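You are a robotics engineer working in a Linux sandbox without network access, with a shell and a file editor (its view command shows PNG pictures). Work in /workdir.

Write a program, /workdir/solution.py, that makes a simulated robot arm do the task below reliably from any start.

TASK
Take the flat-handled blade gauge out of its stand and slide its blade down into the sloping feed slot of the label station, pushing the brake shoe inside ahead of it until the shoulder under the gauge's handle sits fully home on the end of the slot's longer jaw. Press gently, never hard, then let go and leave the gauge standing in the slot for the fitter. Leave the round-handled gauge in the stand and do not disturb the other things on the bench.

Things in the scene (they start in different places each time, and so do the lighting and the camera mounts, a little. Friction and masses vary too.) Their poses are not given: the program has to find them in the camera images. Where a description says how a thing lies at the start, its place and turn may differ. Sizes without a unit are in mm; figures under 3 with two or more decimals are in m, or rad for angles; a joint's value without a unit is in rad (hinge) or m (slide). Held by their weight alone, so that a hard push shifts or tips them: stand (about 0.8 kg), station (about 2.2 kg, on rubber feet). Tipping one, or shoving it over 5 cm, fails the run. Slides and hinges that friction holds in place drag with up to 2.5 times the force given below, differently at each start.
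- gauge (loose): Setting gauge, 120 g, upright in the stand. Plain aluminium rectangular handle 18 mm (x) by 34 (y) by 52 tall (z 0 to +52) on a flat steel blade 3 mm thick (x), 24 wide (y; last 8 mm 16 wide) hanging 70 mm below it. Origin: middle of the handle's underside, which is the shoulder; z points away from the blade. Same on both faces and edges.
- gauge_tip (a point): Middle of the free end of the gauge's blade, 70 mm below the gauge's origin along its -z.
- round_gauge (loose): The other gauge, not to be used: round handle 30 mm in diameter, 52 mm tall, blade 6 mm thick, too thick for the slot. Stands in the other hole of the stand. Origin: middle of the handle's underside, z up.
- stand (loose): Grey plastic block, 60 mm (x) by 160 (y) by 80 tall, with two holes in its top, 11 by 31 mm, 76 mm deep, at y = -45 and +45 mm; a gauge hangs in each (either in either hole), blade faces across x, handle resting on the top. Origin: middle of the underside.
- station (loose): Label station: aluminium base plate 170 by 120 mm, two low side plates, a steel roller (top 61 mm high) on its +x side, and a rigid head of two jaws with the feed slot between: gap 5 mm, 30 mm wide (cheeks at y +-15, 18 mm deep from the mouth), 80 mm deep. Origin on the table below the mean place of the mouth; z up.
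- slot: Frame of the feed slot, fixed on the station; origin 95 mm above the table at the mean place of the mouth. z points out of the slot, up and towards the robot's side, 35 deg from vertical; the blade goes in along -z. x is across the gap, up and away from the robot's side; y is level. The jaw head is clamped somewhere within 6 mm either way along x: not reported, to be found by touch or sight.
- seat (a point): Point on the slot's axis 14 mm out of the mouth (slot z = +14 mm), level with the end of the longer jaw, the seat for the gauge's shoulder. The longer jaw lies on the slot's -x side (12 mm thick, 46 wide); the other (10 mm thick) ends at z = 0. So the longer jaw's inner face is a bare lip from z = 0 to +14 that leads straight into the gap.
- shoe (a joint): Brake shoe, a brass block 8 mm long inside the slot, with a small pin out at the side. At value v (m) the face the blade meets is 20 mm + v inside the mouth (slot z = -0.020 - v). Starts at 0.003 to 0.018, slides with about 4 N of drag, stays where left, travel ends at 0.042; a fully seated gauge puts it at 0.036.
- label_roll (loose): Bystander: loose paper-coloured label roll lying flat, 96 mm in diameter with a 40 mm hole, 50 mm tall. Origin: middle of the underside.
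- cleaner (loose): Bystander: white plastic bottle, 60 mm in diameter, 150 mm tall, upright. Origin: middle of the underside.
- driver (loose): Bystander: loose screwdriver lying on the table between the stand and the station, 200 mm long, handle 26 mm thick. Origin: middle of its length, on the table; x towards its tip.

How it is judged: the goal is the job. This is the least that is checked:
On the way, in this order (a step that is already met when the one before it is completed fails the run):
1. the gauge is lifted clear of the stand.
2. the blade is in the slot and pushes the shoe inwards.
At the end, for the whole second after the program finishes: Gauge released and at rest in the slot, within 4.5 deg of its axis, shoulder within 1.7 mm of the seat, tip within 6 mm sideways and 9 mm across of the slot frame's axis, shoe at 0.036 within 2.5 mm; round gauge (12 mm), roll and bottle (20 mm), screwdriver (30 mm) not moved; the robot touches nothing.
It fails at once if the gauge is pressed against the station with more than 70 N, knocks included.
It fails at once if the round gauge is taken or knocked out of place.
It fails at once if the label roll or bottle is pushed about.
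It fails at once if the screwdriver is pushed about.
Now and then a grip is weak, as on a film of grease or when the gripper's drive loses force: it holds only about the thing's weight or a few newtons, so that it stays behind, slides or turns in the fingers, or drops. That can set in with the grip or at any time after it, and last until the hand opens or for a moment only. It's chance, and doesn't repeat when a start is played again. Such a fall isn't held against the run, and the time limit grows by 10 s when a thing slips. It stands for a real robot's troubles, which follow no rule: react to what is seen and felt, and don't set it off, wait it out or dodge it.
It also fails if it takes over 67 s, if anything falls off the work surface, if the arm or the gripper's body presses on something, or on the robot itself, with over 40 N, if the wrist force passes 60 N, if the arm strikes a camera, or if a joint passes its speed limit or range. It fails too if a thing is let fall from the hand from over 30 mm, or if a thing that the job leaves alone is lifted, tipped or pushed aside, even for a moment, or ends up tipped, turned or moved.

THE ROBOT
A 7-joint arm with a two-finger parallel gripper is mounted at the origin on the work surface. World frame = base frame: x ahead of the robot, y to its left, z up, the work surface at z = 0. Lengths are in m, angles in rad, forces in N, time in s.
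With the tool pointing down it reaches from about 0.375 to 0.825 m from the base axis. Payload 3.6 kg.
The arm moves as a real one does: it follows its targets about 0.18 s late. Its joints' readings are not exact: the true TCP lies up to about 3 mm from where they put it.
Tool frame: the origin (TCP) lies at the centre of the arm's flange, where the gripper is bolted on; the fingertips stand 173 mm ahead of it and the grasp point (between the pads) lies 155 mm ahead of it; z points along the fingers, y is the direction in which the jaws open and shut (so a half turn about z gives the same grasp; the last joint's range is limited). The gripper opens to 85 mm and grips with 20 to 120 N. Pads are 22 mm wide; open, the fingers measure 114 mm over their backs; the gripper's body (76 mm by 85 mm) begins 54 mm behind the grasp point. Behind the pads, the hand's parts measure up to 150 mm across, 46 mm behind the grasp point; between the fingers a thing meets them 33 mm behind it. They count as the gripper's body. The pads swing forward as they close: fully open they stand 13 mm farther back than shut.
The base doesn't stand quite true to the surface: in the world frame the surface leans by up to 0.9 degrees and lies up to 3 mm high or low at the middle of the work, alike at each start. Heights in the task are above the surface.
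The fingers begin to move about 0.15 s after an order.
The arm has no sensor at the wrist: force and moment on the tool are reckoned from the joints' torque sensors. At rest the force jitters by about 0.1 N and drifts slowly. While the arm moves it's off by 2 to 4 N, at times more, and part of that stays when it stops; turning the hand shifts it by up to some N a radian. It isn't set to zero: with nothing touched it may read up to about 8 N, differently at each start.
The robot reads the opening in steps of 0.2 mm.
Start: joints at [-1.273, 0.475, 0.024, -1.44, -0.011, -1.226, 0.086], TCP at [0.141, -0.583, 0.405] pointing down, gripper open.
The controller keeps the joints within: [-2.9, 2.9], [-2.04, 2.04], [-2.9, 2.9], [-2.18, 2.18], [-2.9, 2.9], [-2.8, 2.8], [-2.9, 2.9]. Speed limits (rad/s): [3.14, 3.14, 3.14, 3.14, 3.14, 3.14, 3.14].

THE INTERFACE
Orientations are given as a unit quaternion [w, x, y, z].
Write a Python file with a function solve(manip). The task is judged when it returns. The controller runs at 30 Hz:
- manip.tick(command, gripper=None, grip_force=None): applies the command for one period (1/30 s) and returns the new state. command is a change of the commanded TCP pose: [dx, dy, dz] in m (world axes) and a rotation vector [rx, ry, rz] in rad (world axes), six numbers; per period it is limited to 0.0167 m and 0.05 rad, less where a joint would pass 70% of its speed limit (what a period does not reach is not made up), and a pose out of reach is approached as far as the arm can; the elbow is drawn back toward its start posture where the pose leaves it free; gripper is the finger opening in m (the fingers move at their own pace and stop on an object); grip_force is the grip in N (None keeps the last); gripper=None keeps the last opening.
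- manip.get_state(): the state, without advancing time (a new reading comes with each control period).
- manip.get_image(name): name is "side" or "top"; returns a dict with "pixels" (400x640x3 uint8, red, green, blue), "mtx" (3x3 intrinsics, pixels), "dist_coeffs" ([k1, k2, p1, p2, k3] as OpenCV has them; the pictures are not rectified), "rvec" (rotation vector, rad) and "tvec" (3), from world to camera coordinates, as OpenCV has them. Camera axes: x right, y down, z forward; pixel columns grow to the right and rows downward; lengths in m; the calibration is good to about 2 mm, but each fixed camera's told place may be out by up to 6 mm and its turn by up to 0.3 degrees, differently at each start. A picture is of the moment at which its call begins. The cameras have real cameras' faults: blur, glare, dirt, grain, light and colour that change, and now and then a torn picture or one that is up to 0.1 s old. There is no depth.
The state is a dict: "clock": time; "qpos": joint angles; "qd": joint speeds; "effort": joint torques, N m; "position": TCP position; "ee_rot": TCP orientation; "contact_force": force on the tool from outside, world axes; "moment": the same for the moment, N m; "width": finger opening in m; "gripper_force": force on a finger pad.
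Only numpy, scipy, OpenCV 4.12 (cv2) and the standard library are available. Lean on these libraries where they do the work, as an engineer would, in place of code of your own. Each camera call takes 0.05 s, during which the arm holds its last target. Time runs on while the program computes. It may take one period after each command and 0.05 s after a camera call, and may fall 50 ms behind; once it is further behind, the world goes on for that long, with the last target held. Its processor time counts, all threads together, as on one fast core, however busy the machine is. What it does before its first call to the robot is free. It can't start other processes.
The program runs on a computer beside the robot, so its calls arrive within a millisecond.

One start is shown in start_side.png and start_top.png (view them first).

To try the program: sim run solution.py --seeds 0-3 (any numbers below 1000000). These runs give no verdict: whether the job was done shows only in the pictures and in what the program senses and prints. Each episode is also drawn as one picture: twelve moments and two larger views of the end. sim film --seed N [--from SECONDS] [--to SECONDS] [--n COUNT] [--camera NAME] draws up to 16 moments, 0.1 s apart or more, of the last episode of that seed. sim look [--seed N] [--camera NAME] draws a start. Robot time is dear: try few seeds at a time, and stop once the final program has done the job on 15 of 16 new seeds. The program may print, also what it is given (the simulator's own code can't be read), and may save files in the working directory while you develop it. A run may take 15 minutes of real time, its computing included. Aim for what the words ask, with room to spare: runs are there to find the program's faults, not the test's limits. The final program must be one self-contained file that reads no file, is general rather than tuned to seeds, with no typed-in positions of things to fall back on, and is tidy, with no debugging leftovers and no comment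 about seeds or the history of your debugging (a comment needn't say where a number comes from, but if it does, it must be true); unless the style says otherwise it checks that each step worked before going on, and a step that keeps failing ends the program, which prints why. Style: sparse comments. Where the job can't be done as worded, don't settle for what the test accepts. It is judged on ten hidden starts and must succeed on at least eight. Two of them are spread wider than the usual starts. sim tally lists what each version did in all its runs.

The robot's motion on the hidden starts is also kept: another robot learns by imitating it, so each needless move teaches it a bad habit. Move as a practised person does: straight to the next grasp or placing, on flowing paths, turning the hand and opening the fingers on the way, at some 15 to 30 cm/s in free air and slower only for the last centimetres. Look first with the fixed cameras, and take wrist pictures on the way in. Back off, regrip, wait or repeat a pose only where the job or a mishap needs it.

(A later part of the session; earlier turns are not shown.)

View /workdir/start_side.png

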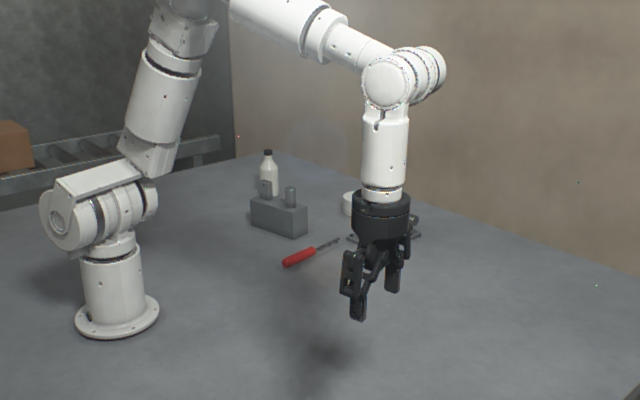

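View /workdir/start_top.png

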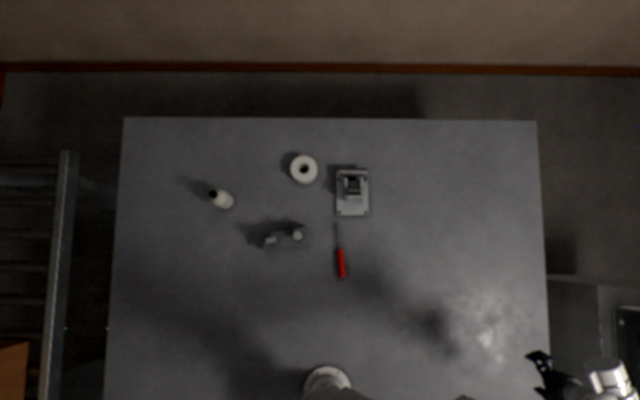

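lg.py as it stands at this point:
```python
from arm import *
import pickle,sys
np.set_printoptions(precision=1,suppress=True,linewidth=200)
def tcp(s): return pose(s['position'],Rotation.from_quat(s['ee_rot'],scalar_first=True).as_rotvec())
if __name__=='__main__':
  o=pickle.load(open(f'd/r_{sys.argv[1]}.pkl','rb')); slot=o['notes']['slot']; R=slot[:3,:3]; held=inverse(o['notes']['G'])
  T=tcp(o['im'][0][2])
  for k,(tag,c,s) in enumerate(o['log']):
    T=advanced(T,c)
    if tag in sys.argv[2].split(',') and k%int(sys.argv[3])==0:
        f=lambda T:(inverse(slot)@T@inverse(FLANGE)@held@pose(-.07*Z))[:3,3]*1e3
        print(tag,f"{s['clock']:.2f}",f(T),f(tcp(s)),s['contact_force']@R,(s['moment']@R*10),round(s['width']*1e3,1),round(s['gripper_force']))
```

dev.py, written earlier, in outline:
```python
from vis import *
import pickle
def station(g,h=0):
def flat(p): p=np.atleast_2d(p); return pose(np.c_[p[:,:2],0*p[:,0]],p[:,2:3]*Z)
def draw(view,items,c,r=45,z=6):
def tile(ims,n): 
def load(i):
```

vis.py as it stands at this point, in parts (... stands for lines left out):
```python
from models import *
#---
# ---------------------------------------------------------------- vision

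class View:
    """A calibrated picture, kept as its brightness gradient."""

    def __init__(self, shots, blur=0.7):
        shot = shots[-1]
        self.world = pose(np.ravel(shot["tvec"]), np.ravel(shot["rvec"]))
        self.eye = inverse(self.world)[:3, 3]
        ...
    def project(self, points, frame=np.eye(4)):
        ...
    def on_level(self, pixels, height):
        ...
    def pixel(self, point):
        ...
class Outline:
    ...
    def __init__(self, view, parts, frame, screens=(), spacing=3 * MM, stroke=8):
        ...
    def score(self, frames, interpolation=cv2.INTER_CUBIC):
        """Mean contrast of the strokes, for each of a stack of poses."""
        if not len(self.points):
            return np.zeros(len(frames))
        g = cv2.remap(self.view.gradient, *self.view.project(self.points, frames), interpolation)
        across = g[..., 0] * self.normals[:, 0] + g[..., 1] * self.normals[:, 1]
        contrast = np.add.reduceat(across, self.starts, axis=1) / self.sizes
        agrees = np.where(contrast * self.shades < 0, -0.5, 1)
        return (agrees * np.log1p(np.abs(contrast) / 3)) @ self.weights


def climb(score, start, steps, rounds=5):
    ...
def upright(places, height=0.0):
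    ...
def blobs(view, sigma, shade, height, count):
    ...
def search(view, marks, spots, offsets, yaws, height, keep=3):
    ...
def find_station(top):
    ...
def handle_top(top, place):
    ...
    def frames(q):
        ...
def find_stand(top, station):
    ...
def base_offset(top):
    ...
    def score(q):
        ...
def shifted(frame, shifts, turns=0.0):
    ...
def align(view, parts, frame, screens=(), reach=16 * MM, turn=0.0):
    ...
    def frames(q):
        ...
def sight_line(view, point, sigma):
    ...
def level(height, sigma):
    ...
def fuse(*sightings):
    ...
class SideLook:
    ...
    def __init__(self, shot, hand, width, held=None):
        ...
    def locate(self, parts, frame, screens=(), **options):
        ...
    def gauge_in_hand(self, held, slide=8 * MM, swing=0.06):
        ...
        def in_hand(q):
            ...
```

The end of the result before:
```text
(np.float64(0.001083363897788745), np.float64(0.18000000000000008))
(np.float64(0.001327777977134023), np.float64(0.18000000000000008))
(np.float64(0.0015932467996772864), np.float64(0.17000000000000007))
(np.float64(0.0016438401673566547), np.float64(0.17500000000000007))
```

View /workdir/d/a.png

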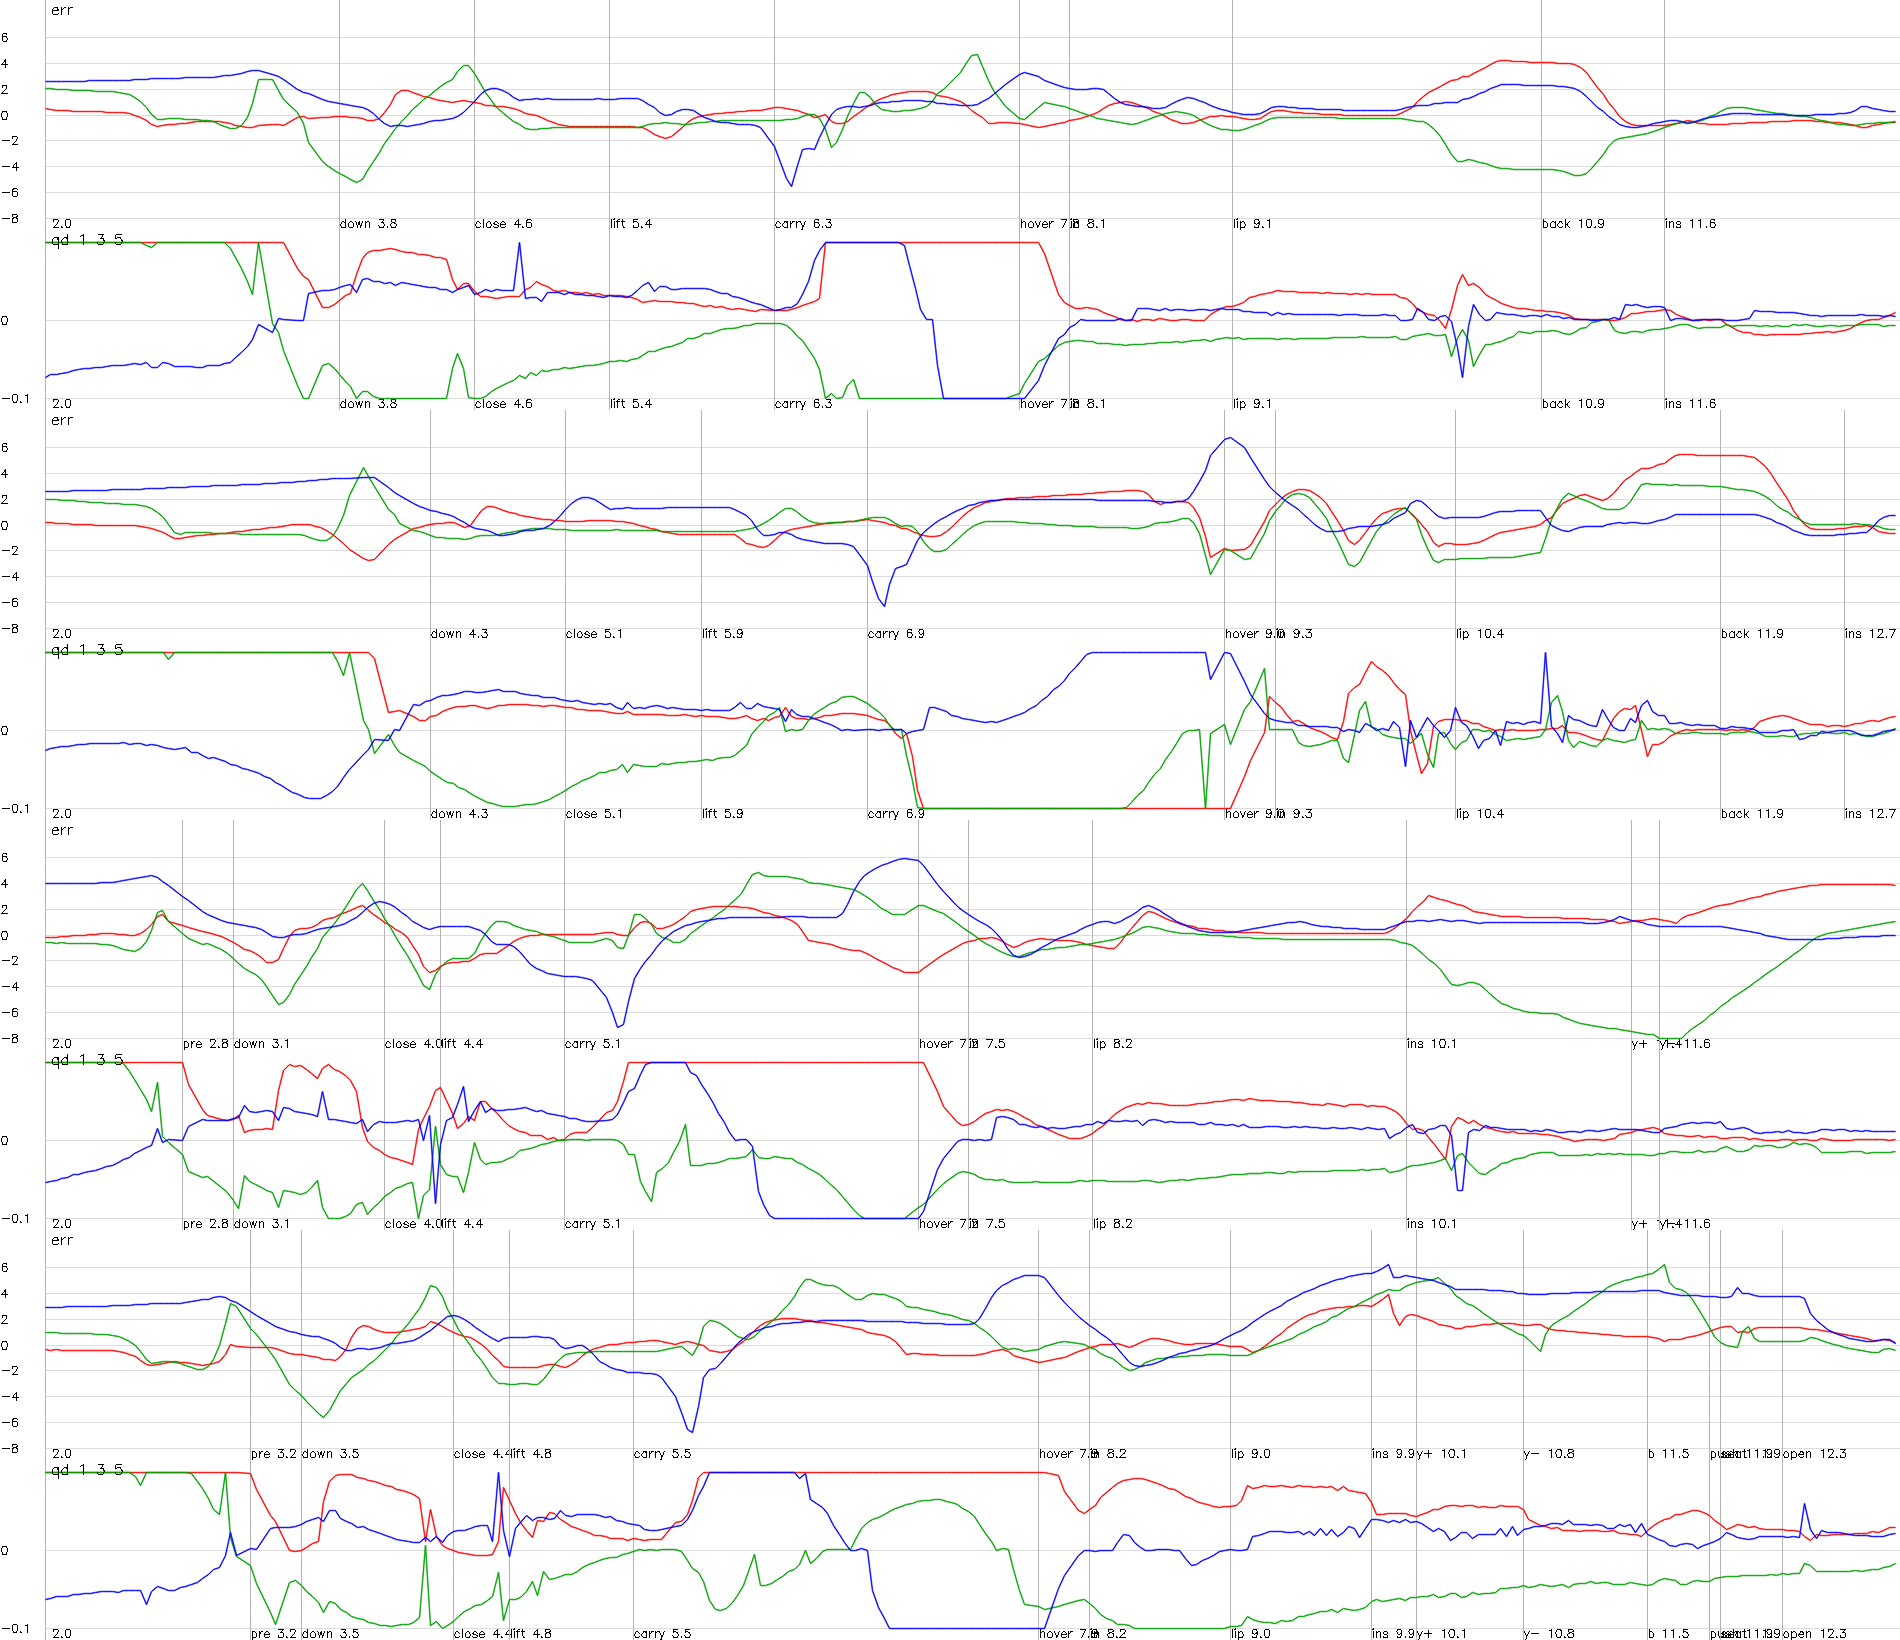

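```bash
cd /workdir; cat > t12.py <<'E'
from lg import *
from dev import draw,tile
keys=dict(zip(range(9),'603697 599527 606159 583008 604496 592040 605328 598567 599215'.split()))
def uv(view,p):
    ray=p-view.eye; a=np.cross(ray,Z); a/=np.linalg.norm(a); b=np.cross(a,ray); b/=np.linalg.norm(b); return np.array([a,b])*1e3
if __name__=='__main__':
 ims=[]
 for i,key in keys.items():
  o=pickle.load(open(f'd/r_{key}.pkl','rb')); top=View([x[3] for x in o['im'][:3]],.5); st,s=find_station(top); sd,s2,m=find_stand(top,st); e=base_offset(top)
  st=shifted(st,-e); sd=shifted(sd,-e); held=inverse(o['notes']['G']); print(i,'st',st[:2,3]*1e3,round(np.degrees(yaw_of(st))),'sd',sd[:2,3]*1e3,'base',e*1e3)
  for n,tag,s,sh in o['im'][3:]:
    if n!='side' or tag=='carry': continue
    L=SideLook(sh,tcp(s)@inverse(FLANGE),s['width'],held if tag=='hover' else None); A=uv(L.view,st[:3,3])
    a,sa=L.locate(STATION,st,[(JAWS,st),([BLOCK,ROUND_HANDLE],sd)],turn=.03); b,sb=L.locate([BLOCK,ROUND_HANDLE],sd,[(STATION,st)],turn=.03)
    print('   ',tag or 'pre','hand',A@L.error,'raw station',A@((a-st)[:3,3]+L.error),round(np.degrees(yaw_of(inverse(st)@a)),1),f'{sa:.2f}','raw stand',uv(L.view,sd[:3,3])@((b-sd)[:3,3]+L.error),f'{sb:.2f}')
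    if tag=='hover': T=shifted(a,L.error); im=draw(L.view,[(Outline(L.view,STATION+JAWS,T),T),(Outline(L.view,[(x,-1) for x in fingers(s['width'])+[HAND_BODY]],L.hand,[(HAND_BULK,L.hand),(GAUGE,L.hand@held)]),L.hand)],T[:3,3]+.16*Z,r=80,z=4)
  ims.append(im)
 cv2.imwrite('d/a.png',tile(ims,3))
E
python t12.py
```

View /workdir/d/a.png

```text
0 st [550.1 199.7] -19 sd [580.2 -41.4] base [1.  3.3 0. ]
    pre hand [ 2.1 -6.5] raw station [-3.2  1. ] 0.2 1.49 raw stand [-5.3 -3.5] 1.85
    pre hand [ 2.1 -6.3] raw station [-3.2  1. ] 0.2 1.48 raw stand [-5.  -3.6] 1.85
    pre hand [ 1.9 -6.2] raw station [-3.2  1. ] 0.2 1.48 raw stand [-5.  -3.6] 1.85
    hover hand [ 4.1 -3.3] raw station [-3.2 -2.6] 3.1 1.49 raw stand [-5.  -3.3] 1.80
    hover hand [ 3.9 -4.3] raw station [-3.8  0.4] 1.5 1.49 raw stand [-5.3 -3.5] 1.77
    hover hand [ 3.5 -3.7] raw station [-2.9 -2.6] 3.1 1.50 raw stand [-5.3 -3.5] 1.76
    open hand [ 3.  -3.4] raw station [0.3 2. ] 0.7 1.50 raw stand [-5.  -3.4] 1.77
1 st [ 544.6 -318.8] 18 sd [665.5  88.9] base [-5.   9.3  0. ]
    pre hand [ 8.7 -7.7] raw station [ 0.9 -3.4] 0.3 1.32 raw stand [ 1.1 -6.5] 1.59
    pre hand [ 8.9 -7.7] raw station [ 0.8 -3.5] 0.3 1.31 raw stand [ 1.1 -6.5] 1.59
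    pre hand [ 8.7 -7.4] raw station [ 0.9 -3.3] 0.3 1.31 raw stand [ 1.1 -6.7] 1.59
    hover hand [ 4.2 -2.8] raw station [ 0.8 -3.2] 0.3 1.32 raw stand [ 1.  -6.9] 1.61
    hover hand [ 3.9 -2.5] raw station [ 0.8 -3.2] 0.5 1.32 raw stand [ 1.1 -6.6] 1.61
    hover hand [ 4.1 -3.1] raw station [ 0.8 -3.2] 0.5 1.32 raw stand [ 1.1 -6.6] 1.61
    open hand [ 4.1 -3.1] raw station [ 0.8 -3.2] 0.3 1.32 raw stand [ 1.  -6.6] 1.61
2 st [646.5 172. ] -17 sd [ 537.1 -229.9] base [3.3 0.2 0. ]
    pre hand [4.8 6.1] raw station [-4.4  8.2] 1.5 1.63 raw stand [-4.7  7. ] 1.85
    pre hand [1.2 5.6] raw station [-4.5  7.8] 1.2 1.62 raw stand [-4.7  7.2] 1.85
    pre hand [0.8 5.2] raw station [-4.5  7.8] 1.4 1.63 raw stand [-4.7  7.2] 1.85
    hover hand [3.9 6.5] raw station [-4.4  8.2] 1.4 1.66 raw stand [-4.6  6.7] 1.93
    hover hand [0.  5.8] raw station [-4.4  7.9] 1.2 1.66 raw stand [-4.6  6.8] 1.94
    hover hand [-0.1  6.5] raw station [-4.4  8.1] 1.4 1.66 raw stand [-4.4  6.7] 1.94
    open hand [-0.   6.8] raw station [-3.9  6.5] 2.4 1.61 raw stand [-4.4  6.5] 1.93
    open hand [-0.3  6.8] raw station [-3.9  6.5] 2.4 1.61 raw stand [-4.7  6.5] 1.92
3 st [ 592.4 -282.4] 4 sd [584.1 177.9] base [-3.3 -4.   0. ]
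    pre hand [ 4.  -7.8] raw station [-3.7 -1.4] -1.4 1.83 raw stand [-1.4 -5.2] 2.12
    pre hand [ 4.3 -7.6] raw station [-3.5 -1.4] -1.4 1.83 raw stand [-1.5 -5.2] 2.10
    pre hand [ 4.  -7.8] raw station [-3.7 -1.4] -1.2 1.83 raw stand [-1.4 -5.2] 2.09
    hover hand [-6.3  6.7] raw station [-3.4 -1.7] -1.2 1.83 raw stand [ 0.2 -4.4] 2.28
    hover hand [ 0.7 -0.1] raw station [-3.  -1.5] -1.4 1.82 raw stand [ 0.2 -4.4] 2.28
    hover hand [0.6 0.7] raw station [-3.1 -1.7] -1.4 1.82 raw stand [ 0.3 -4.4] 2.28
    open hand [ 1.7 -0.5] raw station [-3.1 -1.7] -1.2 1.83 raw stand [ 0.2 -4.4] 2.29
    open hand [ 1.5 -0.4] raw station [-3.1 -1.7] -1.2 1.83 raw stand [ 0.2 -4.4] 2.29
4 st [595.3 135.4] -18 sd [ 659.9 -264.9] base [-2.5  0.2  0. ]
    pre hand [-0.7 -5.7] raw station [-5.9  4.8] -1.5 1.57 raw stand [-1.  -2.3] 1.51
    pre hand [-0.8 -6.2] raw station [-6.2  4.9] -0.9 1.59 raw stand [-0.8 -2.6] 1.54
    pre hand [-1.1 -6.4] raw station [-6.1  4.9] -1.0 1.56 raw stand [-0.7 -2.4] 1.53
    hover hand [ 0.8 -3.1] raw station [-5.6  5.1] -0.9 1.59 raw stand [-0.1 -2.1] 1.79
    hover hand [ 1.  -3.4] raw station [-5.6  5.2] -0.9 1.60 raw stand [-0.1 -2.1] 1.78
    hover hand [ 1.1 -1.4] raw station [-5.7  5.1] -0.7 1.58 raw stand [-0.  -2.1] 1.76
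    open hand [-0.6 -0.9] raw station [-6.5  5.4] -0.2 1.54 raw stand [ 0.  -2.1] 1.77
    open hand [-0.3 -2.2] raw station [-5.8  5.6] -0.5 1.58 raw stand [-0.1 -2. ] 1.76
5 st [ 580.6 -234.7] -9 sd [677.3 228.9] base [-2.8  2.5  0. ]
    pre hand [1.1 3.9] raw station [-6.2  7. ] 0.7 1.39 raw stand [-5.2  5.7] 1.61
    pre hand [0.8 3.2] raw station [-5.9  6.9] 0.9 1.39 raw stand [-5.2  5.7] 1.62
    pre hand [0.5 2.9] raw station [-7.9  8.3] -1.2 1.34 raw stand [-5.3  5.4] 1.62
    hover hand [-0.5  5.8] raw station [-5.6  7. ] -0.2 1.43 raw stand [-5.4  5.2] 1.66
    hover hand [-1.6  8.7] raw station [-5.5  6.9] -0.2 1.44 raw stand [-5.3  5. ] 1.66
    hover hand [-0.5  5.8] raw station [-5.4  7. ] -0.2 1.43 raw stand [-5.3  5.2] 1.66
    open hand [0.1 6.3] raw station [-5.9  6.9] 0.0 1.43 raw stand [-5.   5.2] 1.65
    open hand [0.2 5.5] raw station [-5.9  6.9] -0.2 1.42 raw stand [-5.3  5.2] 1.65
6 st [468.1 279.7] -5 sd [ 564.4 -287.8] base [-2.8 -3.   0. ]
    pre hand [1.3 3.2] raw station [3.8 6.3] -1.2 1.40 raw stand [-1.3  5. ] 1.51
    pre hand [1.3 3. ] raw station [3.8 6.3] -1.2 1.39 raw stand [-1.3  5. ] 1.51
    pre hand [1.  3.1] raw station [ 1.1 12.5] -2.1 1.43 raw stand [-1.3  5. ] 1.50
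    hover hand [1.9 6. ] raw station [ 1.3 12.3] -2.2 1.38 raw stand [-1.2  5.1] 1.53
    hover hand [1.9 6. ] raw station [ 1.3 12.3] -2.4 1.38 raw stand [-1.2  5.1] 1.53
    hover hand [2.  4.7] raw station [ 1.2 12.4] -1.9 1.36 raw stand [-1.1  4.9] 1.54
    open hand [2.3 4.9] raw station [-0.7 10.7] -0.9 1.34 raw stand [-1.   5.1] 1.62
    open hand [2.2 4.4] raw station [-0.7 10.7] -0.9 1.32 raw stand [-1.2  5.2] 1.60
7 st [ 472.3 -235.4] -11 sd [536.2 167.6] base [-3.5 -3.8  0. ]
    pre hand [-4.9  0.4] raw station [-11.6  -1. ] -1.2 1.40 raw stand [-8.6  1.5] 1.85
    pre hand [-5.  -0.3] raw station [-11.5  -1. ] -1.5 1.41 raw stand [-8.3  1.7] 1.86
    pre hand [-4.9  0.4] raw station [-11.6  -1. ] -1.2 1.42 raw stand [-8.6  1.5] 1.85
    hover hand [-5.2  2.5] raw station [-11.4  -1.3] -1.2 1.33 raw stand [-8.8  1.5] 1.86
    hover hand [-5.5  2.3] raw station [-11.4  -1.6] -1.0 1.32 raw stand [-8.6  1.5] 1.87
    hover hand [-5.6  2.8] raw station [-11.4  -1.6] -1.2 1.31 raw stand [-8.6  1.5] 1.88
    open hand [-5.  2.] raw station [-13.9  -1.2] -1.0 1.31 raw stand [-8.8  1.5] 1.87
    open hand [-5.   1.8] raw station [-13.9  -1.2] -1.4 1.34 raw stand [-8.8  1.6] 1.87
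8 st [456.8 360.8] 11 sd [ 589.9 -122.4] base [-3.3 -1.2  0. ]
    pre hand [ 5.5 -9.2] raw station [-0.7 -8. ] -1.0 1.15 raw stand [ 0.4 -5.7] 1.32
    pre hand [ 5.5 -9. ] raw station [-0.9 -7.9] -0.7 1.18 raw stand [-0.2 -6.1] 1.32
    pre hand [ 5.5 -8.2] raw station [-3.1  0.1] -2.6 1.18 raw stand [-0.2 -6.1] 1.33
    hover hand [ 5.2 -3.9] raw station [ 2.8 -5.3] -1.7 1.31 raw stand [ 1.3 -6.9] 1.51
    hover hand [ 4.4 -2.5] raw station [-1.  -7.6] -1.4 1.32 raw stand [ 1.2 -7. ] 1.51
    hover hand [ 4.1 -2.4] raw station [-1.2 -7.6] -1.4 1.32 raw stand [ 1.2 -7. ] 1.51
    open hand [ 4.2 -1.9] raw station [ 2.3 -5.8] -1.5 1.29 raw stand [ 1.2 -6.7] 1.51
    open hand [ 4.5 -2.2] raw station [-0.8 -7.1] -2.4 1.30 raw stand [ 1.1 -6.9] 1.51
```

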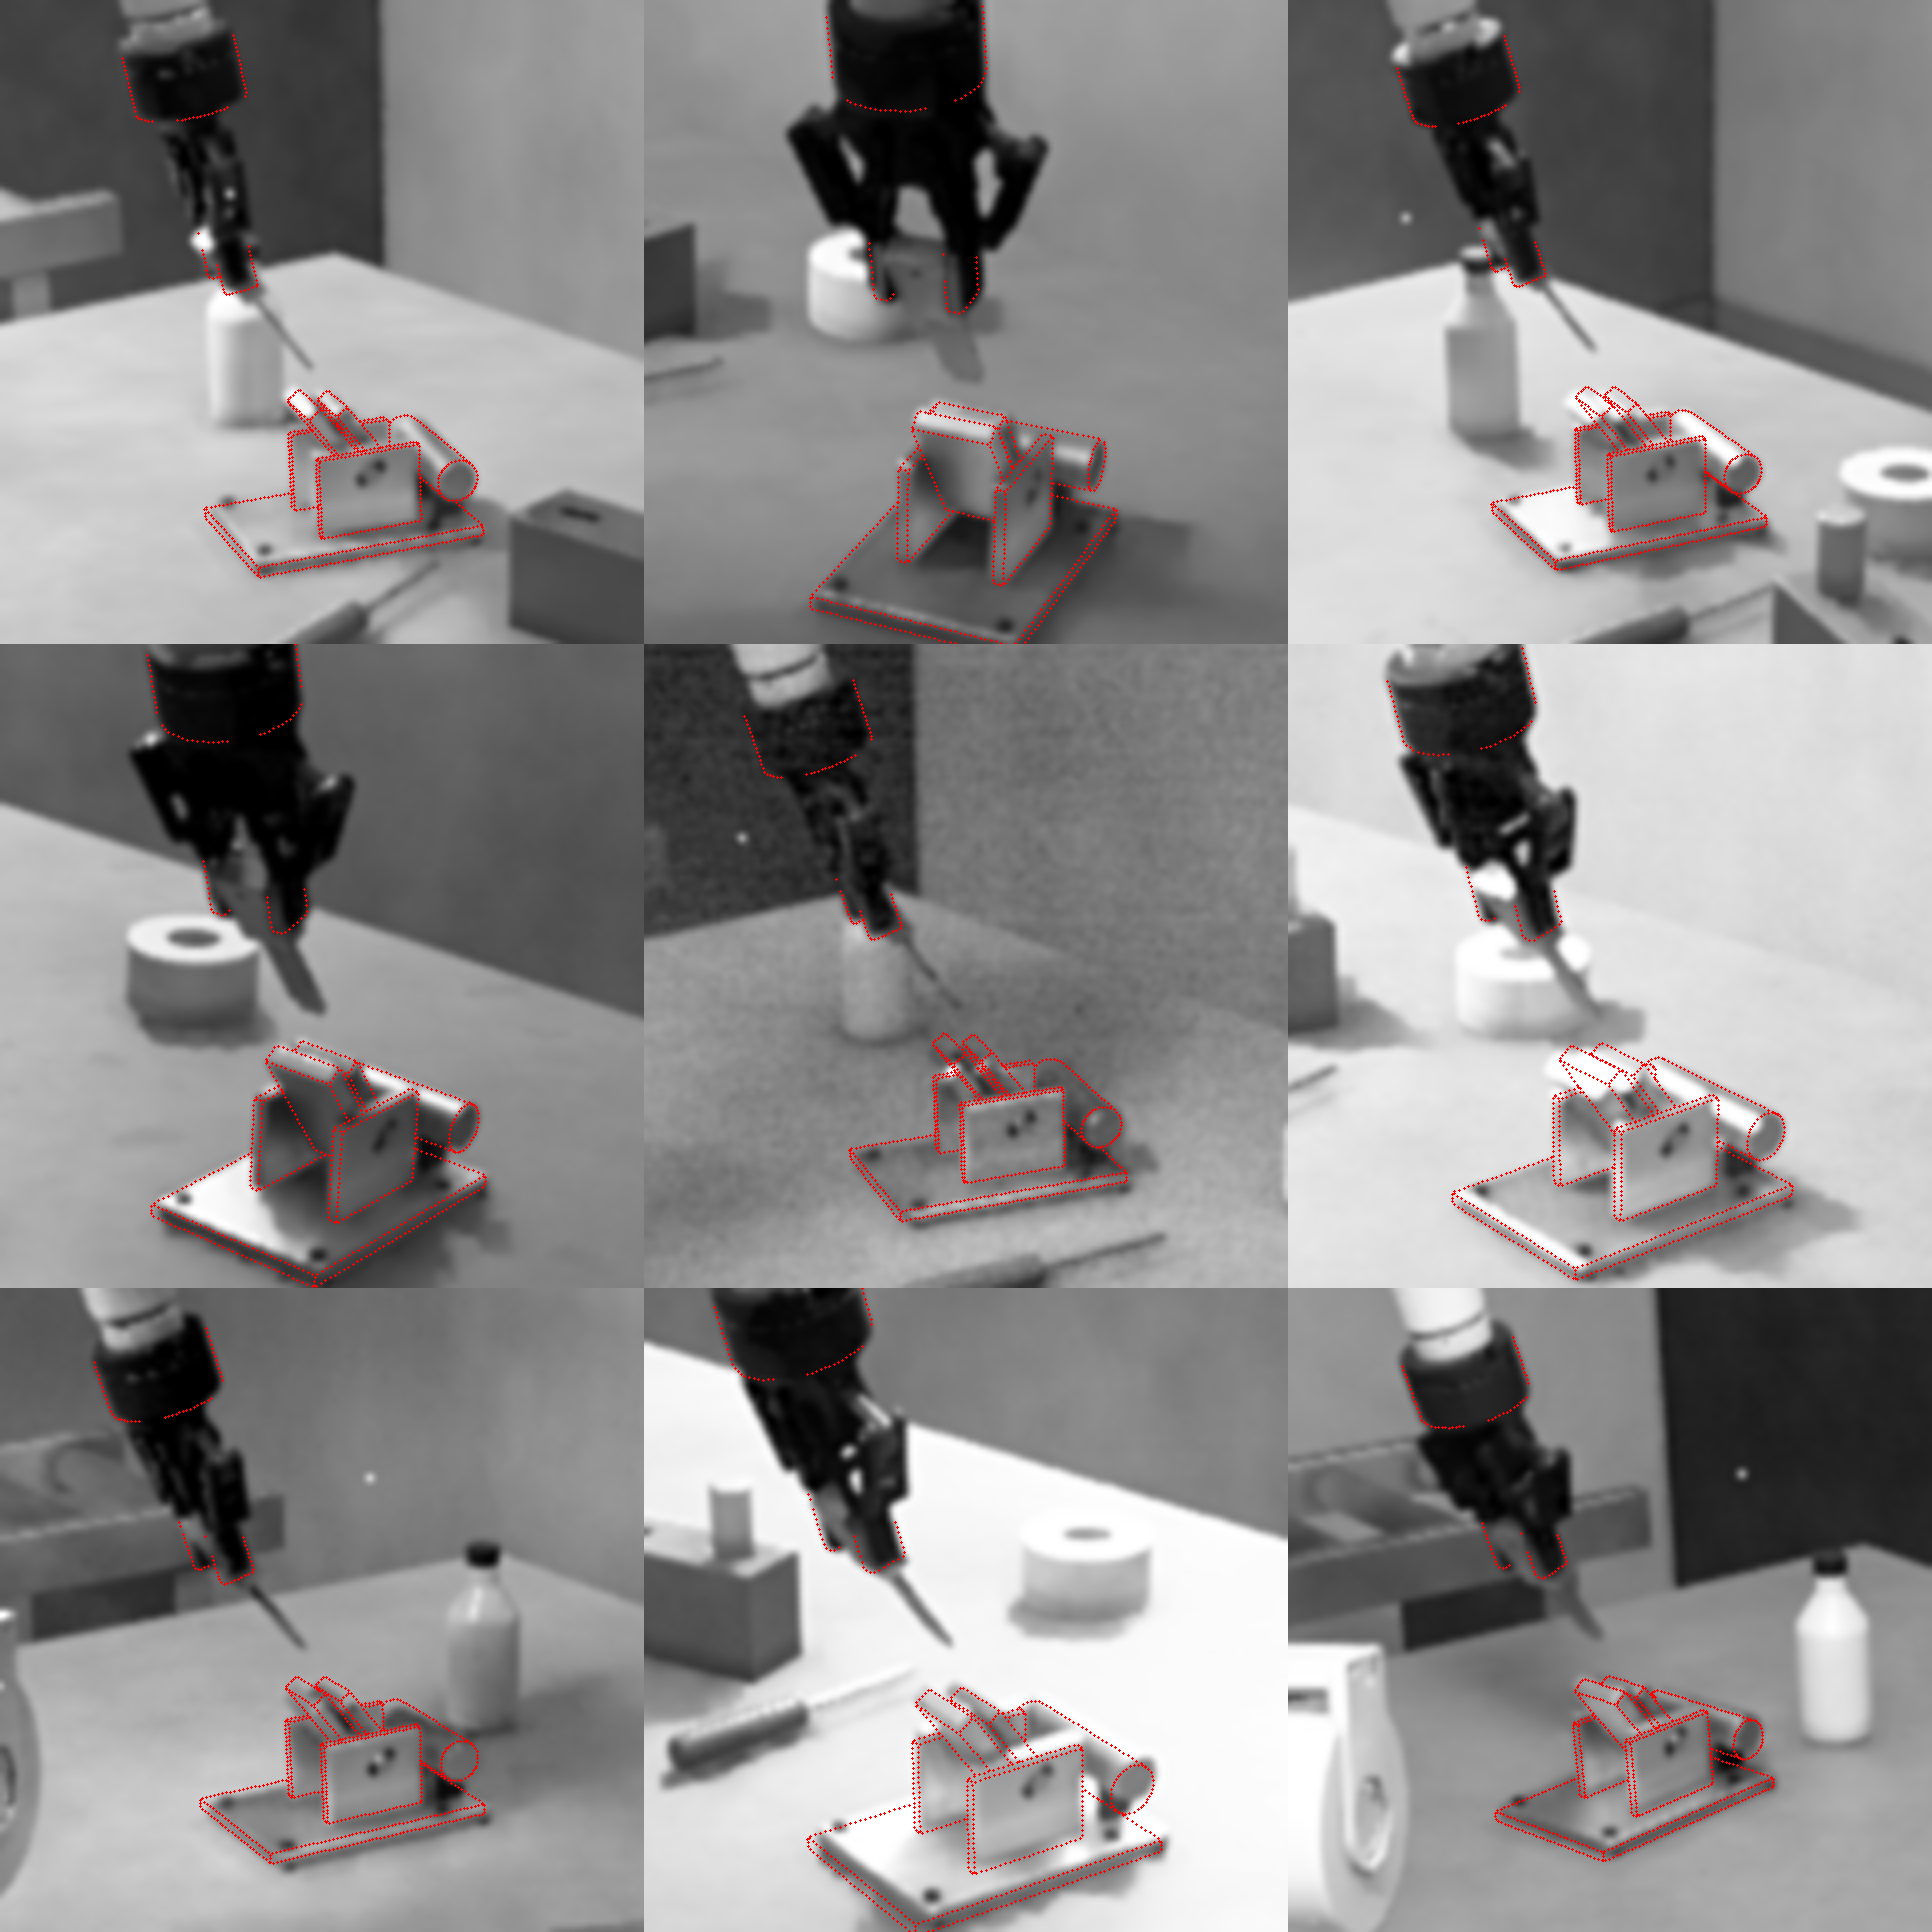

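```bash
cd /workdir; python - <<'E'
s=open('vis.py').read()
old=s[s.index("        g = cv2.remap(self.view.gradient"):s.index("def climb")]
s=s.replace(old,'''        u, v = self.view.project(self.points, frames)

        def contrast(offset):
            g = cv2.remap(self.view.gradient, u + offset * self.normals[:, 0], v + offset * self.normals[:, 1],
                          interpolation)
            across = g[..., 0] * self.normals[:, 0] + g[..., 1] * self.normals[:, 1]
            return np.add.reduceat(across, self.starts, axis=1) / self.sizes

        if self.shades.all():
            values = contrast(0) * np.sign(self.shades)
        else:
            # An edge may show as a step or as a line of highlight, so look to both sides of it.
            near = np.array([contrast(offset) for offset in (-SPREAD, 0, SPREAD)])
            values = np.where(self.shades, near[1] * np.sign(self.shades), np.sqrt((near ** 2).mean(0)))
        return (np.where(values < 0, -0.5, 1) * np.log1p(np.abs(values) / 3)) @ self.weights


''').replace("class View:","SPREAD = 0.9\n\n\nclass View:")
open('vis.py','w').write(s)
E
cat > t13.py <<'E'
from t12 import *
import vis
keys[9]='610317'
def model(g,h):
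    H=SLOT@pose([h*MM,0,0])
    P=[box((g['px']-85,g['px']+85),(-60,60),(g['pz0'],g['pz1'])),
      box((g['sx0'],g['sx1']),(g['sy0'],g['sy1']),(g['pz1'],g['sz'])),
      box((g['sx0'],g['sx1']),(-g['sy0'],-g['sy1']),(g['pz1'],g['sz'])),
      cylinder(g['rr'],(-g['rl'],g['rl']),pose([g['rx']*MM,0,(61-g['rr'])*MM],[np.pi/2,0,0]))]
    P+=[(cylinder(4.5,(g['pz1'],g['pz1']+g['kh']),pose([x*MM,y*MM,0]),6),-4) for x in(g['k0'],g['k1']) for y in(g['ky'],-g['ky'])]
    P+=[(cylinder(4,(0,2),pose([x*MM,-g['sy1']*MM,z*MM],[np.pi/2,0,0]),6),-3) for x,z in((g['ax'],g['az']),(g['bx'],g['bz']))]
    return P,[box((-14.5,-2.5),(-23,23),(-80,14),H),box((2.5,12.5),(-g['jw'],g['jw']),(-80,0),H)]
G={'px': 14.5, 'pz0': 3.5, 'pz1': 11.0, 'sx0': -13.0, 'sx1': 63.0, 'sy0': 26.0, 'sy1': 32.0, 'sz': 70.0, 'rr': 15.5, 'rl': 52.5, 'rx': 84.0, 'jw': 20.0,'kh':3,'k0':-59,'k1':70,'ky':48,'ax':21,'az':45,'bx':35,'bz':54}
D=[]
for i,key in keys.items():
    o=pickle.load(open(f'd/r_{key}.pkl','rb')); top=View([x[3] for x in o['im'][:3]],.5); st,s=find_station(top); st=st@pose(-.004*X)
    v=View([x[3] for x in o['im'] if x[1]=='hover'],.6); D.append([v,st,0,st])
def sc(d,P): return Outline(d[0],P[0]+P[1],d[1]).score(d[1][None])[0]
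for it in range(4):
    for d in D:
        P,J=model(G,d[2]); d[1],_=align(d[0],P,d[1],[(J,d[1])],turn=.03,reach=.018 if it==0 else .004)
        hs=np.arange(-8,8.1,1); d[2]=hs[np.argmax([sc(d,model(G,h)) for h in hs])]
    for k in G:
        if k=='px': continue
        ds=np.arange(-4,4.1,1) if it<2 else np.arange(-1,1.1,.5); v=[np.mean([sc(d,model({**G,k:G[k]+e},d[2])) for d in D]) for e in ds]
        G[k]=float(G[k]+ds[np.argmax(v)])
    print(G,max(v),[d[2] for d in D],flush=True)
for d in D: print(uv(d[0],d[1][:3,3])@(d[1]-d[3])[:3,3],round(np.degrees(yaw_of(inverse(d[3])@d[1])),1))
cv2.imwrite('d/a.png',tile([draw(d[0],[(Outline(d[0],sum(model(G,d[2]),[]),d[1],spacing=.004),d[1])],d[1][:3,3]+[.012,0,.04],r=46,z=7) for d in D[:9]],3))
E
python t13.py
```

View /workdir/d/a.png

```text
Traceback (most recent call last):
  File "/workdir/t13.py", line 25, in <module>
    ds=np.arange(-4,4.1,1) if it<2 else np.arange(-1,1.1,.5); v=[np.mean([sc(d,model({**G,k:G[k]+e},d[2])) for d in D]) for e in ds]
                                                                               ~~~~~^^^^^^^^^^^^^^^^^^^^^
  File "/workdir/t13.py", line 10, in model
    P+=[(cylinder(4.5,(g['pz1'],g['pz1']+g['kh']),pose([x*MM,y*MM,0]),6),-4) for x in(g['k0'],g['k1']) for y in(g['ky'],-g['ky'])]
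         ~~~~~~~~^^^^^^^^^^^^^^^^^^^^^^^^^^^^^^^^^^^^^^^^^^^^^^^^^^^^^^^
  File "/workdir/geo.py", line 74, in cylinder
    return Solid(apply(frame, np.array(corners) * MM))
  File "/workdir/geo.py", line 48, in __init__
    hull = ConvexHull(corners)
  File "scipy/spatial/_qhull.pyx", line 2492, in scipy.spatial._qhull.ConvexHull.__init__
  File "scipy/spatial/_qhull.pyx", line 356, in scipy.spatial._qhull._Qhull.__init__
scipy.spatial._qhull.QhullError: QH6154 Qhull precision error: Initial simplex is flat (facet 1 is coplanar with the interior point)

While executing:  | qhull i Qt
Options selected for Qhull 2020.2.r 2020/08/31:
  run-id 685927000  incidence  Qtriangulate  _pre-merge  _zero-centrum
  _max-width 0.009  Error-roundoff 8.8e-17  _one-merge 6.2e-16
  _near-inside 3.1e-15  Visible-distance 1.8e-16  U-max-coplanar 1.8e-16
  Width-outside 3.5e-16  _wide-facet 1.1e-15  _maxoutside 7e-16

The input to qhull appears to be less than 3 dimensional, or a
computation has overflowed.

Qhull could not construct a clearly convex simplex from points:
- p2(v4): -0.057 0.052  0.01
- p8(v3): -0.061 0.044  0.01
- p0(v2): -0.055 0.048  0.01
- p6(v1): -0.064 0.048  0.01

The center point is coplanar with a facet, or a vertex is coplanar
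with a neighboring facet.  The maximum round off error for
computing distances is 8.8e-17.  The center point, facets and distances
to the center point are as follows:

center point   -0.059    0.048     0.01

facet p8 p0 p6 distance=    0
facet p2 p0 p6 distance=    0
facet p2 p8 p6 distance=    0
facet p2 p8 p0 distance=    0

These points either have a maximum or minimum x-coordinate, or
they maximize the determinant for k coordinates.  Trial points
are first selected from points that maximize a coordinate.

The min and max coordinates for each dimension are:
  0:   -0.0635  -2.225e-308  difference= 0.0635
  1:    0.0441    0.0519  difference= 0.007794
  2:      0.01      0.01  difference=    0

If the input should be full dimensional, you have several options that
may determine an initial simplex:
  - use 'QJ'  to joggle the input and make it full dimensional
  - use 'QbB' to scale the points to the unit cube
  - use 'QR0' to randomly rotate the input for different maximum points
  - use 'Qs'  to search all points for the initial simplex
  - use 'En'  to specify a maximum roundoff error less than 8.8e-17.
  - trace execution with 'T3' to see the determinant for each point.

If the input is lower dimensional:
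  - use 'QJ' to joggle the input and make it full dimensional
  - use 'Qbk:0Bk:0' to delete coordinate k from the input.  You should
    pick the coordinate with the least range.  The hull will have the
    correct topology.
  - determine the flat containing the points, rotate the points
    into a coordinate plane, and delete the other coordinates.
  - add one or more points to make the input full dimensional.
```

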